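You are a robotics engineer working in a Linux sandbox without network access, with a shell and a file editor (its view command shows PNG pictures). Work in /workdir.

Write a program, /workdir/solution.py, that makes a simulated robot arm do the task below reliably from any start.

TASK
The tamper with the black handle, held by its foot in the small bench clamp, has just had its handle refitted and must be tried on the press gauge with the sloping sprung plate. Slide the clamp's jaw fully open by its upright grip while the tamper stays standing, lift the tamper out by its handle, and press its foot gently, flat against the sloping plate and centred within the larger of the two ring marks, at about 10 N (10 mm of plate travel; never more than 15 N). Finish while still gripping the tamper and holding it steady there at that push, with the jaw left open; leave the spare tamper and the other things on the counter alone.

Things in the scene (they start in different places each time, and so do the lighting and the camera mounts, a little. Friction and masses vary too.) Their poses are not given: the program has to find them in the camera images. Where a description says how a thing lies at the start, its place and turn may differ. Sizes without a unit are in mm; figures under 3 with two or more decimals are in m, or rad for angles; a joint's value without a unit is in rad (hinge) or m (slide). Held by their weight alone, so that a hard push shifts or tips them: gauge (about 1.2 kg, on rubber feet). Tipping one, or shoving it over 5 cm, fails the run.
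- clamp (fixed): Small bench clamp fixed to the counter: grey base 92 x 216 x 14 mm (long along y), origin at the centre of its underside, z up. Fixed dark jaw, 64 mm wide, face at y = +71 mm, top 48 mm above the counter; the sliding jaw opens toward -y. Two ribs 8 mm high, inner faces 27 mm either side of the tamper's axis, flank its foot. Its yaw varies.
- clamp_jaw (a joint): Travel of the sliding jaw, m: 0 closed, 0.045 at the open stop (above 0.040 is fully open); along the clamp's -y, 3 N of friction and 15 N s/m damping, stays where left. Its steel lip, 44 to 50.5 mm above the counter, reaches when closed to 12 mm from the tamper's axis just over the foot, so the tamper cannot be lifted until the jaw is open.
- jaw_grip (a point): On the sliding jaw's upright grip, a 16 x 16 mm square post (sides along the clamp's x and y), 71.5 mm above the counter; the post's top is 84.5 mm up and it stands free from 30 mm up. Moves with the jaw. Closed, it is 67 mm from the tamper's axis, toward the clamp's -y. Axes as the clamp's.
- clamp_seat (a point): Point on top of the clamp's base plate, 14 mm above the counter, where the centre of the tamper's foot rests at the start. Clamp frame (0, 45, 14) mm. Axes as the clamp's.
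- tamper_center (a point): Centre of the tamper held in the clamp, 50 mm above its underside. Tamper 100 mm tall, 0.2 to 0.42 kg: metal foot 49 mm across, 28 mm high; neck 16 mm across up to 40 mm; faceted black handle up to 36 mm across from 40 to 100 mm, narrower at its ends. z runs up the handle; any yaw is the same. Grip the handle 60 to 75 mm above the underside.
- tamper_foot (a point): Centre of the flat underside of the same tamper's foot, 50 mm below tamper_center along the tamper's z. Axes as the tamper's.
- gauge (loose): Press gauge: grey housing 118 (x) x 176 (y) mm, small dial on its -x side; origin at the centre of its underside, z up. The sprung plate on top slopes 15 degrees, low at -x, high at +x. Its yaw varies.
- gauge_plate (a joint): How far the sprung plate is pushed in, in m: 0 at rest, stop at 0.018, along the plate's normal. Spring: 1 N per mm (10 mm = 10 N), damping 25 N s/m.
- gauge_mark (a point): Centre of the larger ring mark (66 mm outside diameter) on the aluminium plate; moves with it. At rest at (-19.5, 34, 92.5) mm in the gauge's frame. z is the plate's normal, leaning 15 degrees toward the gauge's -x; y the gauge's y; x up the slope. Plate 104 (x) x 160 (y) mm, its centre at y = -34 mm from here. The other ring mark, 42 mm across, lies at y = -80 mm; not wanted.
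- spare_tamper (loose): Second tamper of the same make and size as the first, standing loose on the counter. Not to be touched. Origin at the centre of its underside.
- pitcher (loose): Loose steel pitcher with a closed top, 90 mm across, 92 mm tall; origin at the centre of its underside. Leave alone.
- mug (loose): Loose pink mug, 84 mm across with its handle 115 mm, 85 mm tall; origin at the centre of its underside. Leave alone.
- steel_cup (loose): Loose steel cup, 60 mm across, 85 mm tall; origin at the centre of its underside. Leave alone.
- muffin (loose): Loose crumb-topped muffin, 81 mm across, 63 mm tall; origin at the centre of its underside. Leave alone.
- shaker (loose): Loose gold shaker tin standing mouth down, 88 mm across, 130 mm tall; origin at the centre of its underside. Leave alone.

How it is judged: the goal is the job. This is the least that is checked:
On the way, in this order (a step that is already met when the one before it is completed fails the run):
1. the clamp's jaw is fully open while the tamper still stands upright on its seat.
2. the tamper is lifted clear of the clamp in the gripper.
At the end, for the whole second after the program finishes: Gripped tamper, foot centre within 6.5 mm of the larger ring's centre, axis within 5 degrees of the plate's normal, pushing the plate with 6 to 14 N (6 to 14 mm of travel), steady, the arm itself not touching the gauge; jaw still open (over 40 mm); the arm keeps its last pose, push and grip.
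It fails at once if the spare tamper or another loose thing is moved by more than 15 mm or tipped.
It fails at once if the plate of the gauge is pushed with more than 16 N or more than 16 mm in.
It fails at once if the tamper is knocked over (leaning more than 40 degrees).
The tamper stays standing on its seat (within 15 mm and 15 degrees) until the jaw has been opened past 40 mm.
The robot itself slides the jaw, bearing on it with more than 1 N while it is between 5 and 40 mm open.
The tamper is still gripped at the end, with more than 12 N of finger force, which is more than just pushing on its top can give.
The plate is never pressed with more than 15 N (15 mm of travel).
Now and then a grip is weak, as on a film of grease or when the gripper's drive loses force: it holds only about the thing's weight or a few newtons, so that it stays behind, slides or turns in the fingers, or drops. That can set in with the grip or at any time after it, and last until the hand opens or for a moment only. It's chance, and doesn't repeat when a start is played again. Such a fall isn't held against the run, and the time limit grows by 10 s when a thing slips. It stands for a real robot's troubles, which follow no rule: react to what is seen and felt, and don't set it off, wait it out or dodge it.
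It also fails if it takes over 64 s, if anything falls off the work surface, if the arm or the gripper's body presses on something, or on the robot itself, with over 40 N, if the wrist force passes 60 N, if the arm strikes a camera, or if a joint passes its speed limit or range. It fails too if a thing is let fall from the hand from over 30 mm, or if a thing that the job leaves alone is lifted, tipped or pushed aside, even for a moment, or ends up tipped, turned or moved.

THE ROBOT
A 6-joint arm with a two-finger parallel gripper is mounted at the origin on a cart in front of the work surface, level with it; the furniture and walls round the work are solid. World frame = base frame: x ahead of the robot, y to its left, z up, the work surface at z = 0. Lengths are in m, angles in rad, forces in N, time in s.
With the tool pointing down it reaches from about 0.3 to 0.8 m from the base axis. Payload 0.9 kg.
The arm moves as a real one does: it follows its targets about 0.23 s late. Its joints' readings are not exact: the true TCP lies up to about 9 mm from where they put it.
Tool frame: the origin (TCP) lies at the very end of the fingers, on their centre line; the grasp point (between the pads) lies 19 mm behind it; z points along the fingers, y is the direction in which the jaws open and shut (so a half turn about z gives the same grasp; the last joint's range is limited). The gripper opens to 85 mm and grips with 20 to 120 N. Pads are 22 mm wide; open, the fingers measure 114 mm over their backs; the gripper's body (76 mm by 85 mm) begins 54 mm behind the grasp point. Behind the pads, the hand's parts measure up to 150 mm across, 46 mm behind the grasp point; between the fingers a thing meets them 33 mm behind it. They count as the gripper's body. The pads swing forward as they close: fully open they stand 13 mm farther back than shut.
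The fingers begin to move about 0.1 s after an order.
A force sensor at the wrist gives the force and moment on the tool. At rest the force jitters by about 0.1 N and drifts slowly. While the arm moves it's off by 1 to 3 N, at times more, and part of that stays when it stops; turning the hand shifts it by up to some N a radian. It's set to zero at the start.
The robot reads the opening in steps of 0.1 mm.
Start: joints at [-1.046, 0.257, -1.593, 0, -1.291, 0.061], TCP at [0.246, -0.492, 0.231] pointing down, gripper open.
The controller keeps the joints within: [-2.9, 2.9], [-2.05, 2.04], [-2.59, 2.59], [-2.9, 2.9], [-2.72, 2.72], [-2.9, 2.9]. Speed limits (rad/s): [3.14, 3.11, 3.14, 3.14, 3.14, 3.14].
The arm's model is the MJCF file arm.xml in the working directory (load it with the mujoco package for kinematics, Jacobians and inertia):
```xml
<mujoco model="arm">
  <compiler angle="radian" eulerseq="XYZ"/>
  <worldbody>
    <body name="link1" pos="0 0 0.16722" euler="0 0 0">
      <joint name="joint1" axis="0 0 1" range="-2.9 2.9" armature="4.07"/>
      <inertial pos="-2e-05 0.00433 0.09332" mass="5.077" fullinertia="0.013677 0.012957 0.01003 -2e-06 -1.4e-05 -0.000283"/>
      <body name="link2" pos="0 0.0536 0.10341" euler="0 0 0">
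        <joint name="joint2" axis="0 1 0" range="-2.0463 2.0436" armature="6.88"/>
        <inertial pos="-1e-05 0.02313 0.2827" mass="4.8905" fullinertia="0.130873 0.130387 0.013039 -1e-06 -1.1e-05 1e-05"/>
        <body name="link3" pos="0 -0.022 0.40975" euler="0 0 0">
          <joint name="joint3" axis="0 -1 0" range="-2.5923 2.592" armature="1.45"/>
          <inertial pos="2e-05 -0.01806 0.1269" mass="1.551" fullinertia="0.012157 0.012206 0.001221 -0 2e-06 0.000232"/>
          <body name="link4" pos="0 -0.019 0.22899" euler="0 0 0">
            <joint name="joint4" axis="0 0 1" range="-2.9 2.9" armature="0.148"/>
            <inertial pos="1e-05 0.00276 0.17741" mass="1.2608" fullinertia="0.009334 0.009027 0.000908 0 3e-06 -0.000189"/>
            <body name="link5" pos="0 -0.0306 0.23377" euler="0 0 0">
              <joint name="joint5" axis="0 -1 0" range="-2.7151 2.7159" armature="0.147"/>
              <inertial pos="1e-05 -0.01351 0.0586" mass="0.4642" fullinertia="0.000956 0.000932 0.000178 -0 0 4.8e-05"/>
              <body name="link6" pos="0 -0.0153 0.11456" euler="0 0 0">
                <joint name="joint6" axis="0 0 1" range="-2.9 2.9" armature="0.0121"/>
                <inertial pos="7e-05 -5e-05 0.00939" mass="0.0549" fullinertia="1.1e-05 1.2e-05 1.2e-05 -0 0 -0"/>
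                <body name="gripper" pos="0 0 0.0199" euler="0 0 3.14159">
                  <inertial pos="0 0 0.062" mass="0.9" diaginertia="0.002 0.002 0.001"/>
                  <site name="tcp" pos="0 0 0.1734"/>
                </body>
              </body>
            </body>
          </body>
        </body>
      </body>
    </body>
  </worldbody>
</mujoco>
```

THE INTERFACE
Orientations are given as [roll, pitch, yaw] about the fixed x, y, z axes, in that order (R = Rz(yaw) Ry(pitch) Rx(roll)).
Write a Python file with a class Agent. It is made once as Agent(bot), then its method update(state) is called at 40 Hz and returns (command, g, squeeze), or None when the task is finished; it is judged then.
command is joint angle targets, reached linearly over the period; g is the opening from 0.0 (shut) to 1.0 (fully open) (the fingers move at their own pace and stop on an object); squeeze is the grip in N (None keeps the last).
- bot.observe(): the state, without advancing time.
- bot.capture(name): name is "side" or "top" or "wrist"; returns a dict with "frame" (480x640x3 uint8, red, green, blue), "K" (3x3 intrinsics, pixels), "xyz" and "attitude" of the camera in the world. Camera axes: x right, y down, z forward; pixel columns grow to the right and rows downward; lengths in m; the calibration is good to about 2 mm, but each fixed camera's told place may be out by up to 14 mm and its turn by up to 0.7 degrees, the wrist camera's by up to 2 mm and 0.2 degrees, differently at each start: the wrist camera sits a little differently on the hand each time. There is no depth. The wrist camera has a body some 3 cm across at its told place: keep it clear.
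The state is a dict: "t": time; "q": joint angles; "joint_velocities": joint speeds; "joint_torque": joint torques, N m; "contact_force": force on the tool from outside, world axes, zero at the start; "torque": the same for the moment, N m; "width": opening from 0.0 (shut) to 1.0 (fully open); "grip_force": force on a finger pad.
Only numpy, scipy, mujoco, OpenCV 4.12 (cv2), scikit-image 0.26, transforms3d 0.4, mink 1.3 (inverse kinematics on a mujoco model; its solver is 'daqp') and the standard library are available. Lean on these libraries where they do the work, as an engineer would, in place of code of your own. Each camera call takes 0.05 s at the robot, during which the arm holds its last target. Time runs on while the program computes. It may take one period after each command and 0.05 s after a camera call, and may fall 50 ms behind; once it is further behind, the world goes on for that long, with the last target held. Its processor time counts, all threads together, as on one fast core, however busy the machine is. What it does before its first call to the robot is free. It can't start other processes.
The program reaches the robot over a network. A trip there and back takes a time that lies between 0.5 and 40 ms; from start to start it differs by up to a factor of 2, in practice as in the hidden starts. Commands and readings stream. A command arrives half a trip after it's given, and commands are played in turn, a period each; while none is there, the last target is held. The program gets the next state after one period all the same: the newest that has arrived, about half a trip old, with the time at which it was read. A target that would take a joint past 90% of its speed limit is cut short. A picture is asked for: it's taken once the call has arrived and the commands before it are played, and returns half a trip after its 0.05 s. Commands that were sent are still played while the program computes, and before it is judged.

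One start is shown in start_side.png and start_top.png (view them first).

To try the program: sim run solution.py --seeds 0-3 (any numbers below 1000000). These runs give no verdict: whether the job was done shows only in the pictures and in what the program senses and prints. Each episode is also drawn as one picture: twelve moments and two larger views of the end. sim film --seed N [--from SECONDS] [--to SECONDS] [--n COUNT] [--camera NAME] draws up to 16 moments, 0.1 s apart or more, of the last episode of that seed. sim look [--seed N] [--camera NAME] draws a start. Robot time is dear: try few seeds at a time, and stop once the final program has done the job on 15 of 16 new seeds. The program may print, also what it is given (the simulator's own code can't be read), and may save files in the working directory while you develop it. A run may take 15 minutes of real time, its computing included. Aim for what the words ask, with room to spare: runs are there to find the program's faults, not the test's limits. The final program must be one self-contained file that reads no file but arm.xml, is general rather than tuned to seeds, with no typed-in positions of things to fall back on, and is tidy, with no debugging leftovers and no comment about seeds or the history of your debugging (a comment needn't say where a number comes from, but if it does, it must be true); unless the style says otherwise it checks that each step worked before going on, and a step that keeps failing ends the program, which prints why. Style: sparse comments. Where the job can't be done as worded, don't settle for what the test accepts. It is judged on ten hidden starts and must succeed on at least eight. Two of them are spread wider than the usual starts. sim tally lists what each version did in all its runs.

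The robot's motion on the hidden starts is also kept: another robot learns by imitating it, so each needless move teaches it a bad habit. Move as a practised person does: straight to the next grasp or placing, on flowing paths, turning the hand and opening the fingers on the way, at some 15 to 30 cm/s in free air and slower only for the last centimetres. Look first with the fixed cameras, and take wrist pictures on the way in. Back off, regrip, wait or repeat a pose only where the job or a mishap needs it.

View /workdir/start_side.png

View /workdir/start_top.png

```bash
cd /workdir; ls -la; sim --help; sim run --help; sim look --help; sim film --help; nproc; python -V
```

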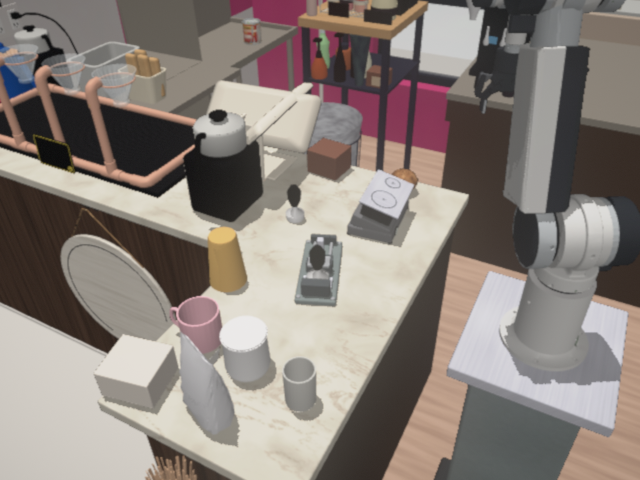

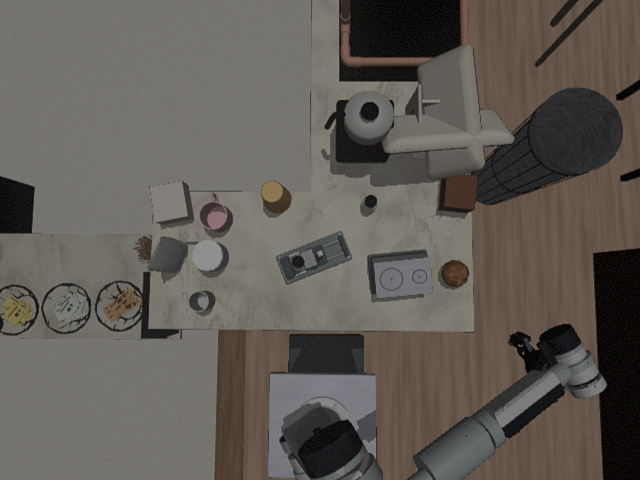

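```text
total 852
drwxr-xr-x  3 agent agent   4096 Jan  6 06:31 .
drwxr-xr-x 23 root  root    4096 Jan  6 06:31 ..
-rw-r--r--  1 agent agent   2078 Jan  1  1970 arm.xml
drwxr-xr-x  2 agent agent   4096 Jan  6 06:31 pics
-rw-r--r--  1 agent agent 360317 Jan  1  1970 start_side.png
-rw-r--r--  1 agent agent 493033 Jan  1  1970 start_top.png
usage: sim [-h] {run,look,film,tally} ...

positional arguments:
  {run,look,film,tally}

options:
  -h, --help            show this help message and exit
usage: sim run [-h] [--seeds SEEDS] [--film] program

positional arguments:
  program

options:
  -h, --help     show this help message and exit
  --seeds SEEDS
  --film
usage: sim look [-h] [--seed SEED] [--camera CAMERA]

options:
  -h, --help       show this help message and exit
  --seed SEED
  --camera CAMERA
usage: sim film [-h] [--seed SEED] [--from START] [--to STOP] [--n N]
                [--camera CAMERA]

options:
  -h, --help       show this help message and exit
  --seed SEED
  --from START
  --to STOP
  --n N
  --camera CAMERA
4
Python 3.13.15
```

```bash
cd /workdir; mkdir -p data; cat > cap.py <<'E'
import numpy as np, pickle, os, glob
class Agent:
    def __init__(s,bot):
        d={n:bot.capture(n) for n in ('top','side','wrist')}
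        d['state']=bot.observe()
        k=len(glob.glob('/workdir/data/start_*.pkl'))
        import time
        pickle.dump(d,open('/workdir/data/start_%d.pkl'%time.time_ns(),'wb'))
        for n in ('top','side','wrist'): print(n,np.round(d[n]['K'],1).tolist(),np.round(d[n]['xyz'],4),np.round(d[n]['attitude'],4))
        print(d['state'])
    def update(s,st): return None
E
time sim run cap.py --seeds 0-3; ls data pics; sim look --seed 1; sim tally
```

```text
seed 0: ran (1.5 s)
  peaks (forces smoothed over 0.04 s; joint_speed as a share of its limit): {'wrist_N': 0.07, 'joint_speed': 0.0}
  printed:
    top [[465.5, 0.0, 319.6], [0.0, 465.5, 238.2], [0.0, 0.0, 1.0]] [0.4641 0.0077 1.3974] [-3.0713e+00 -9.0000e-04 -1.5738e+00]
    side [[563.3, 0.0, 315.0], [0.0, 563.3, 226.9], [0.0, 0.0, 1.0]] [0.0163 0.9026 0.8781] [-2.2224  0.0087 -2.6395]
    wrist [[468.3, 0.0, 318.1], [0.0, 468.3, 239.8], [0.0, 0.0, 1.0]] [ 0.2866 -0.5441  0.3734] [ 2.8741e+00 -4.0000e-04 -2.6777e+00]
    {'t': 0.1917, 'q': array([-1.04640057e+00,  2.57659116e-01, -1.59394971e+00,  6.79491926e-05,
           -1.29109621e+00,  6.05992283e-02]), 'joint_velocities': array([-3.88479916e-04, -2.96575270e-04, -7.60626891e-04, -5.87705126e-04,
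            3.38468948e-04,  9.10584465e-05]), 'joint_torque': array([-2.49089687e-02, -2.07155494e+01,  1.74342802e+01, -5.56333746e-01,
           -3.23727470e-02,  3.67120360e-04]), 'contact_force': array([0.06104172, 0.01612187, 0.03523598]), 'torque': array([-0.0045697 , -0.00309303, -0.00195283]), 'grip_force': 0.0, 'width': 1.0000819672131147}
seed 1: ran (1.52 s)
  peaks (forces smoothed over 0.04 s; joint_speed as a share of its limit): {'wrist_N': 0.07, 'joint_speed': 0.0}
  printed:
    top [[465.5, 0.0, 319.6], [0.0, 465.5, 238.2], [0.0, 0.0, 1.0]] [ 0.454  -0.      1.3866] [-3.0952e+00 -4.0000e-04 -1.5898e+00]
    side [[563.3, 0.0, 315.0], [0.0, 563.3, 226.9], [0.0, 0.0, 1.0]] [0.0341 0.9067 0.9023] [-2.2355  0.0028 -2.6608]
    wrist [[468.3, 0.0, 318.1], [0.0, 468.3, 239.8], [0.0, 0.0, 1.0]] [ 0.2866 -0.5441  0.3734] [ 2.8741e+00 -4.0000e-04 -2.6777e+00]
    {'t': 0.2083, 'q': array([-1.04640058e+00,  2.57658914e-01, -1.59395198e+00,  6.64981899e-05,
           -1.29109812e+00,  6.05993039e-02]), 'joint_velocities': array([-0.00185381,  0.0015671 ,  0.00127784, -0.00116129,  0.00279587,
            0.00137992]), 'joint_torque': array([ 3.16104495e-03, -2.07143539e+01,  1.75015118e+01, -5.55065232e-01,
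           -8.47740962e-03, -5.95941872e-03]), 'contact_force': array([-0.09666401,  0.00353241, -0.04415504]), 'torque': array([-0.00093606,  0.00668939,  0.00048951]), 'grip_force': 0.0, 'width': 1.0000819672131147}
seed 2: ran (1.51 s)
  peaks (forces smoothed over 0.04 s; joint_speed as a share of its limit): {'wrist_N': 0.07, 'joint_speed': 0.0}
  printed:
    top [[465.5, 0.0, 319.6], [0.0, 465.5, 238.2], [0.0, 0.0, 1.0]] [ 0.4473 -0.0114  1.4244] [-3.0701  0.0071 -1.6015]
    side [[563.3, 0.0, 315.0], [0.0, 563.3, 226.9], [0.0, 0.0, 1.0]] [0.0414 0.9066 0.8988] [-2.233   0.027  -2.6323]
    wrist [[468.3, 0.0, 318.1], [0.0, 468.3, 239.8], [0.0, 0.0, 1.0]] [ 0.2866 -0.5441  0.3734] [ 2.8741e+00 -4.0000e-04 -2.6777e+00]
    {'t': 0.2, 'q': array([-1.04640228e+00,  2.57661101e-01, -1.59394939e+00,  7.02257345e-05,
           -1.29109641e+00,  6.05973672e-02]), 'joint_velocities': array([-0.00163909,  0.00236416, -0.00010603, -0.00061867,  0.00016581,
           -0.00303357]), 'joint_torque': array([-7.19808920e-03, -2.07022196e+01,  1.74652995e+01, -5.52242861e-01,
           -3.10391727e-02, -5.39632731e-03]), 'contact_force': array([-0.10682965, -0.13984802, -0.19414822]), 'torque': array([-0.00719373,  0.00157244,  0.00273579]), 'grip_force': 0.0, 'width': 1.0000819672131147}
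seed 3: ran (1.53 s)
  peaks (forces smoothed over 0.04 s; joint_speed as a share of its limit): {'wrist_N': 0.07, 'joint_speed': 0.0}
  printed:
    top [[465.5, 0.0, 319.6], [0.0, 465.5, 238.2], [0.0, 0.0, 1.0]] [ 0.4616 -0.0113  1.4176] [-3.0876e+00 -1.3000e-03 -1.5830e+00]
    side [[563.3, 0.0, 315.0], [0.0, 563.3, 226.9], [0.0, 0.0, 1.0]] [0.0157 0.9077 0.8969] [-2.2289 -0.025  -2.5932]
    wrist [[468.3, 0.0, 318.1], [0.0, 468.3, 239.8], [0.0, 0.0, 1.0]] [ 0.2866 -0.5441  0.3734] [ 2.8741e+00 -4.0000e-04 -2.6777e+00]
    {'t': 0.225, 'q': array([-1.04639919e+00,  2.57655896e-01, -1.59395260e+00,  7.18318685e-05,
           -1.29109459e+00,  6.06015822e-02]), 'joint_velocities': array([-0.00170451,  0.00043202,  0.00137386,  0.00152355,  0.00039253,
           -0.00062461]), 'joint_torque': array([-4.59905611e-03, -2.07150224e+01,  1.75550041e+01, -5.57968699e-01,
           -2.42407492e-02, -2.31582200e-02]), 'contact_force': array([-0.11198511, -0.2183335 , -0.11406414]), 'torque': array([-0.00454246,  0.00849631, -0.00126256]), 'grip_force': 0.0, 'width': 1.0000819672131147}
4 run
data:
start_1799217096353014969.pkl
start_1799217096355377451.pkl
start_1799217096474524911.pkl
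start_1799217096503384807.pkl

pics:
picture: /workdir/pics/look_1.png
version 1, cap.py: 4 runs, on seeds 0-3; peak wrist force 0 N, highest fall 0 mm, largest shift of a thing to be left alone 0 mm
The program as it stands hasn't run.

real	0m10.429s
user	0m0.028s
sys	0m0.014s
```

```bash
cd /workdir; for s in 2 3 4 5 6 7 8 9 10 11 12 13 14 15; do sim look --seed $s >/dev/null; done; ls pics; python -c "
import cv2;print(cv2.imread('pics/look_1.png').shape)"; sim look --seed 1 --camera top
```

View /workdir/pics/look_2.png

```text
look_1.png
look_10.png
look_11.png
look_12.png
look_13.png
look_14.png
look_15.png
look_2.png
look_3.png
look_4.png
look_5.png
look_6.png
look_7.png
look_8.png
look_9.png
(480, 640, 3)
picture: /workdir/pics/look_16.png
```

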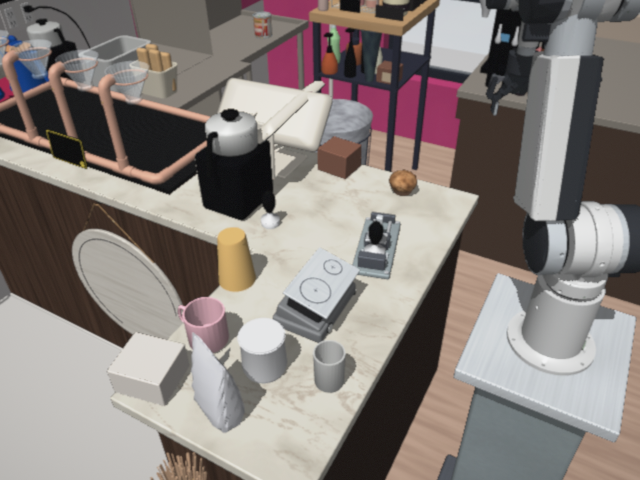

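```bash
cd /workdir; for s in $(seq 2 24); do sim look --seed $s --camera top >/dev/null; done; python -c "
import cv2,numpy as np
ims=[cv2.resize(cv2.imread('pics/look_%d.png'%i)[150:350,140:500],None,fx=1.3,fy=1.3,interpolation=cv2.INTER_CUBIC) for i in range(16,40)]
cv2.imwrite('m.png',np.vstack([np.hstack(ims[i:i+4]) for i in range(0,24,4)]))"
```

View /workdir/m.png

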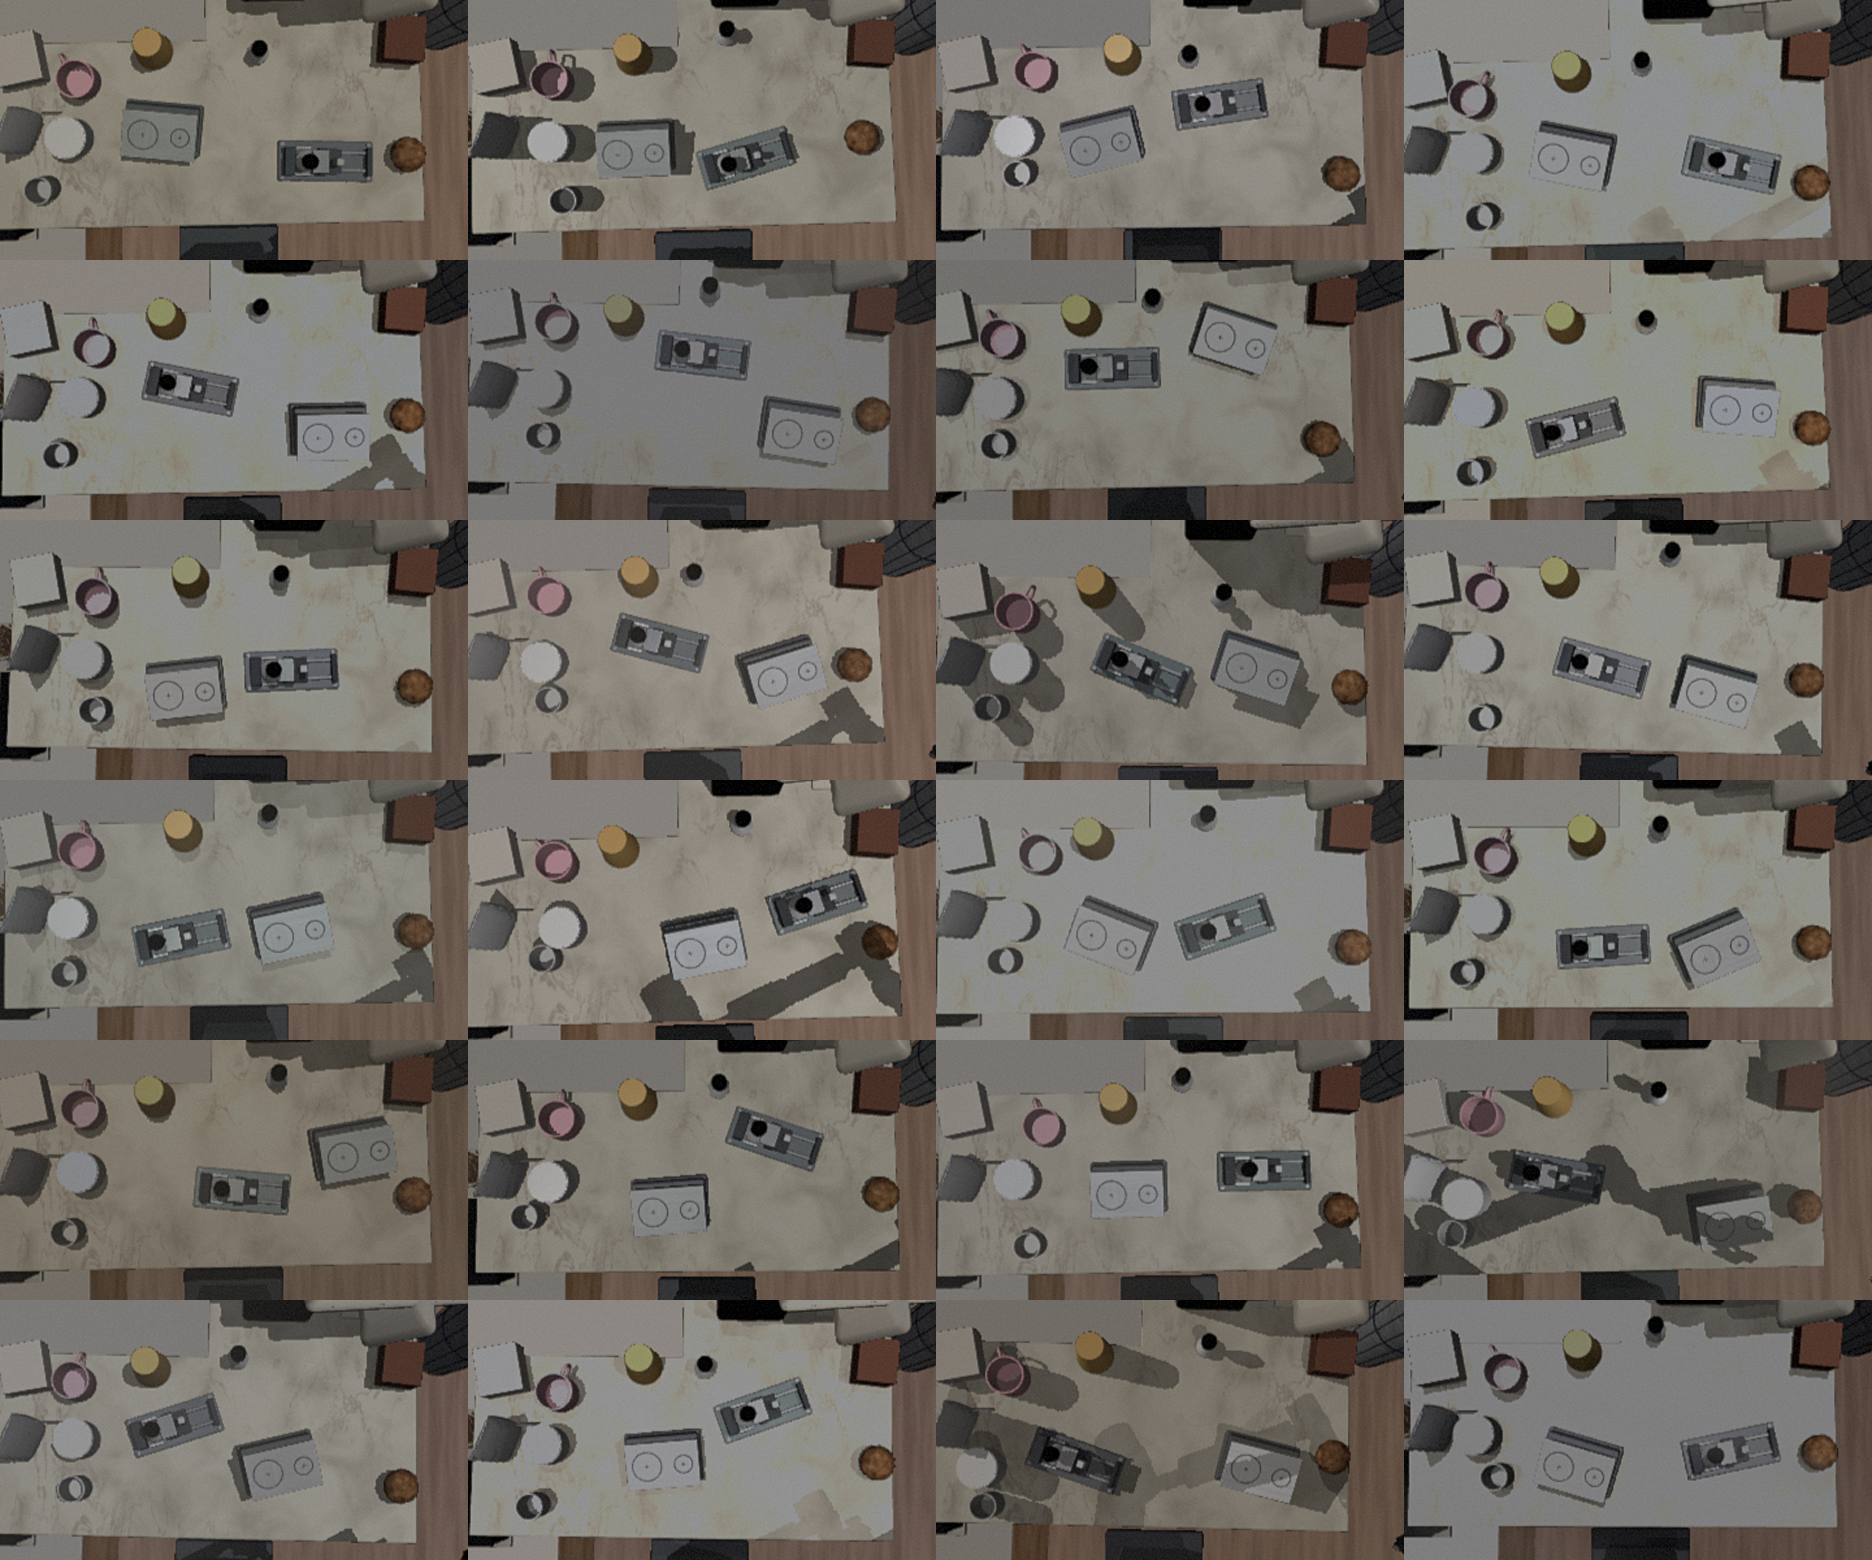

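```bash
cd /workdir; cat > t.py <<'E'
import pickle,glob,cv2,numpy as np,mujoco
from scipy.spatial.transform import Rotation as Ro
m=mujoco.MjModel.from_xml_path('arm.xml');d=mujoco.MjData(m)
for f in sorted(glob.glob('data/start_*')):
    D=pickle.load(open(f,'rb'));d.qpos[:]=D['state']['q'];mujoco.mj_kinematics(m,d)
    R=d.site_xmat[0].reshape(3,3);p=d.site_xpos[0]
    print(p,R.T@(D['wrist']['xyz']-p));print(np.round(R.T@Ro.from_euler('xyz',D['wrist']['attitude']).as_matrix(),4))
print(R)
a=cv2.resize(cv2.imread('start_top.png')[220:310,265:445],None,fx=7,fy=7,interpolation=cv2.INTER_CUBIC)
b=cv2.resize(cv2.imread('start_side.png')[160:315,275:430],None,fx=4,fy=4,interpolation=cv2.INTER_CUBIC)
c=np.hstack([b[:480],D['wrist']['frame'][:,:,::-1]])
cv2.imwrite('m.png',np.vstack([a,c]))
E
python t.py
```

View /workdir/m.png

```text
[ 0.2459206  -0.491633    0.23074251] [ 0.0649198  -0.01288297 -0.14271314]
[[ 1.000e-04 -9.647e-01 -2.632e-01]
 [ 1.000e+00  0.000e+00  4.000e-04]
 [-4.000e-04 -2.632e-01  9.647e-01]]
[ 0.24592175 -0.49163412  0.23074334] [ 0.06491886 -0.0128831  -0.14271301]
[[ 1.000e-04 -9.647e-01 -2.632e-01]
 [ 1.000e+00  0.000e+00  4.000e-04]
 [-4.000e-04 -2.632e-01  9.647e-01]]
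[ 0.24592148 -0.49163418  0.23074229] [ 0.06491931 -0.01287868 -0.14271432]
[[ 1.000e-04 -9.647e-01 -2.632e-01]
 [ 1.000e+00  0.000e+00  4.000e-04]
 [-4.000e-04 -2.632e-01  9.647e-01]]
[ 0.24592308 -0.49163262  0.23074365] [ 0.06492004 -0.01288007 -0.14271164]
[[ 1.000e-04 -9.647e-01 -2.633e-01]
 [ 1.000e+00  0.000e+00  4.000e-04]
 [-4.000e-04 -2.633e-01  9.647e-01]]
[[ 4.47330247e-01 -8.94368718e-01 -4.96220573e-04]
 [-8.94368164e-01 -4.47330522e-01  9.95786792e-04]
 [-1.11257516e-03 -1.64166957e-06 -9.99999381e-01]]
```

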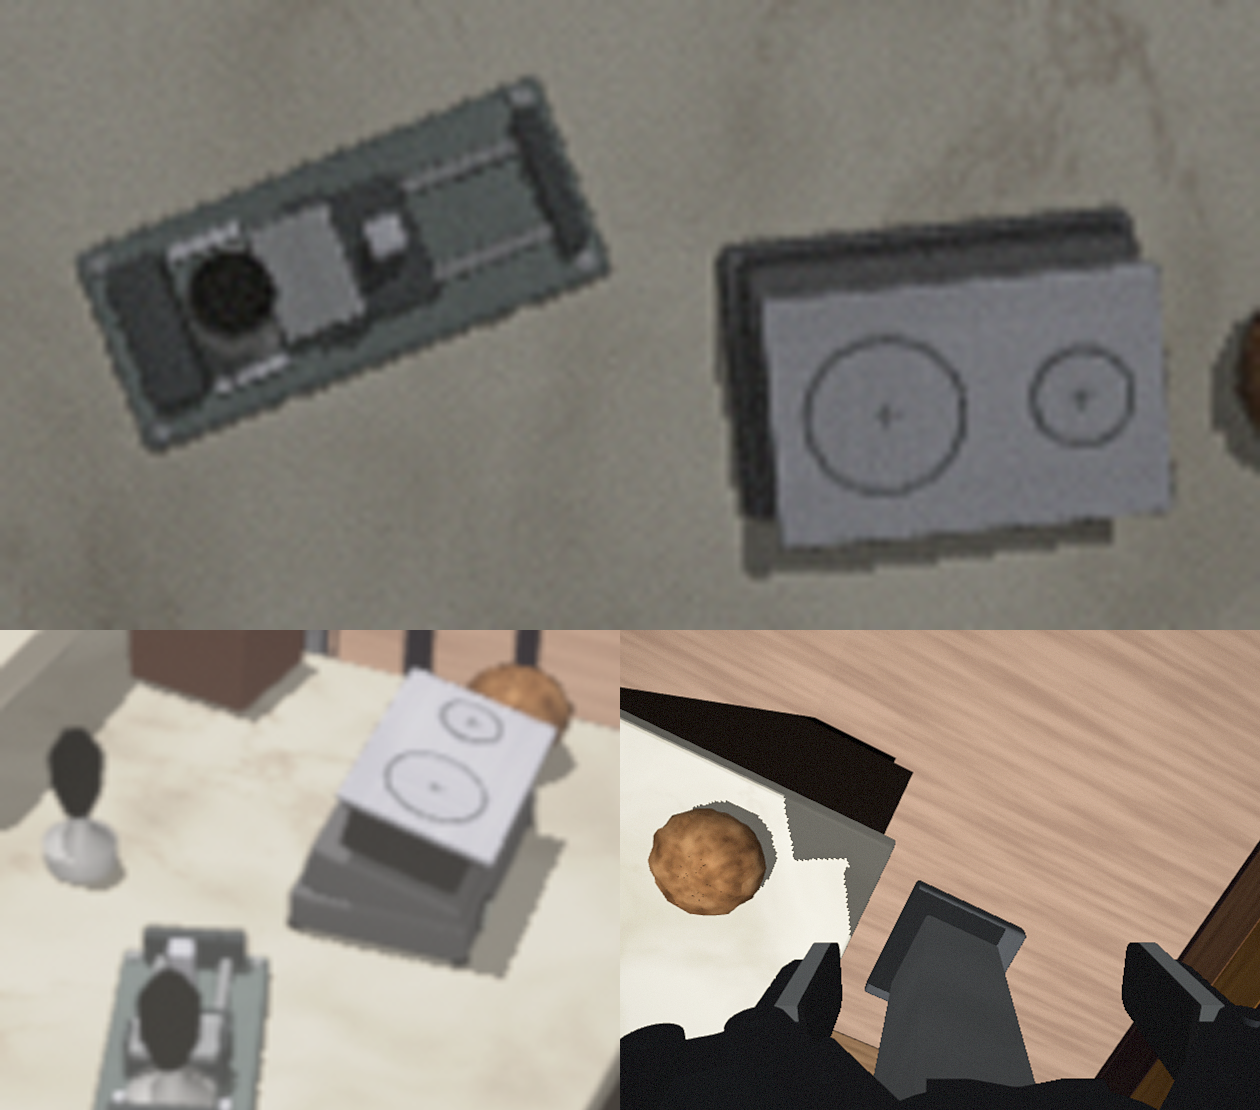

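```bash
cd /workdir; cat > dev1.py <<'E'
import numpy as np, pickle, mujoco, time
from scipy.spatial.transform import Rotation as Ro
class Agent:
    def __init__(s,bot):
        s.bot=bot; s.m=mujoco.MjModel.from_xml_path('arm.xml'); s.d=mujoco.MjData(s.m)
        s.top=bot.capture('top'); s.side=bot.capture('side'); s.q=np.array(bot.observe()['q']); s.g=s.run(); s.log=[]; s.pics=[]
    def fk(s,q):
        s.d.qpos[:]=q; mujoco.mj_kinematics(s.m,s.d); mujoco.mj_comPos(s.m,s.d); return s.d.site_xpos[0].copy(), s.d.site_xmat[0].reshape(3,3).copy()
    def ik(s,x):
        R=Ro.from_euler('xyz',[np.pi,0,x[3]]).as_matrix()
        for i in range(3):
            p,Rc=s.fk(s.q); J=np.zeros((6,6)); mujoco.mj_jacSite(s.m,s.d,J[:3],J[3:],0)
            s.q=s.q+np.linalg.solve(J,np.r_[x[:3]-p,Ro.from_matrix(R@Rc.T).as_rotvec()])
        return s.q
    def back(s,u,v,z):
        c=s.top; r=Ro.from_euler('xyz',c['attitude']).as_matrix()@np.linalg.solve(c['K'],[u,v,1]); return c['xyz']+r*(z-c['xyz'][2])/r[2]
    def run(s):
        p,R=s.fk(s.q); x=np.r_[p,np.arctan2(R[1,0],R[0,0])]
        t=s.back(298,261.5,.095); g=s.back(391.7,279,.0925); print(t,g)
        a=np.radians(21); ey=np.array([-np.sin(a),np.cos(a),0]); post=t-.067*ey
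        W=[np.r_[g[0],g[1]-.03,.23,-np.pi/2],np.r_[post[:2]-.04*ey[:2],.22,a-np.pi/2],np.r_[post[:2],.15,a-np.pi/2],np.r_[t[:2],.15,a-np.pi/2],np.r_[post[:2],.17,a]]
        for w in W:
            n=int(40*max(.7,np.linalg.norm(w[:3]-x[:3])/.2,abs(w[3]-x[3])))
            for i in range(1,n+1):
                u=i/n; yield s.ik(x+(w-x)*(10*u**3-15*u**4+6*u**5))
                if i==n//2: s.pics.append((s.bot.capture('wrist'),s.st))
            x=w
            for i in range(20): yield s.q
            s.pics.append((s.bot.capture('wrist'),s.st))
        pickle.dump((s.top,s.side,s.pics,s.log),open('/workdir/data/dev1.pkl','wb'))
    def update(s,st):
        s.st=st; q=next(s.g,None)
        if q is None: return None
        s.log.append((st,q)); return q,1.0,None
E
sim run dev1.py --seeds 0; python -c "
import pickle,cv2,numpy as np
t,s,p,l=pickle.load(open('data/dev1.pkl','rb'))
ims=[a['frame'][:,:,::-1] for a,b in p][1:]
cv2.imwrite('m.png',np.vstack([np.hstack(ims[i:i+3]) for i in (0,3,6)]))"
```

View /workdir/m.png

```text
seed 0: ran (10.26 s)
  peaks (forces smoothed over 0.04 s; joint_speed as a share of its limit): {'wrist_N': 0.83, 'joint_speed': 0.52}
  printed:
    [0.490832   0.06667289 0.095     ] [ 0.44127201 -0.19493214  0.0925    ]
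seed 0 drawn, picture: /workdir/pics/film_5_0.png
1 run
```

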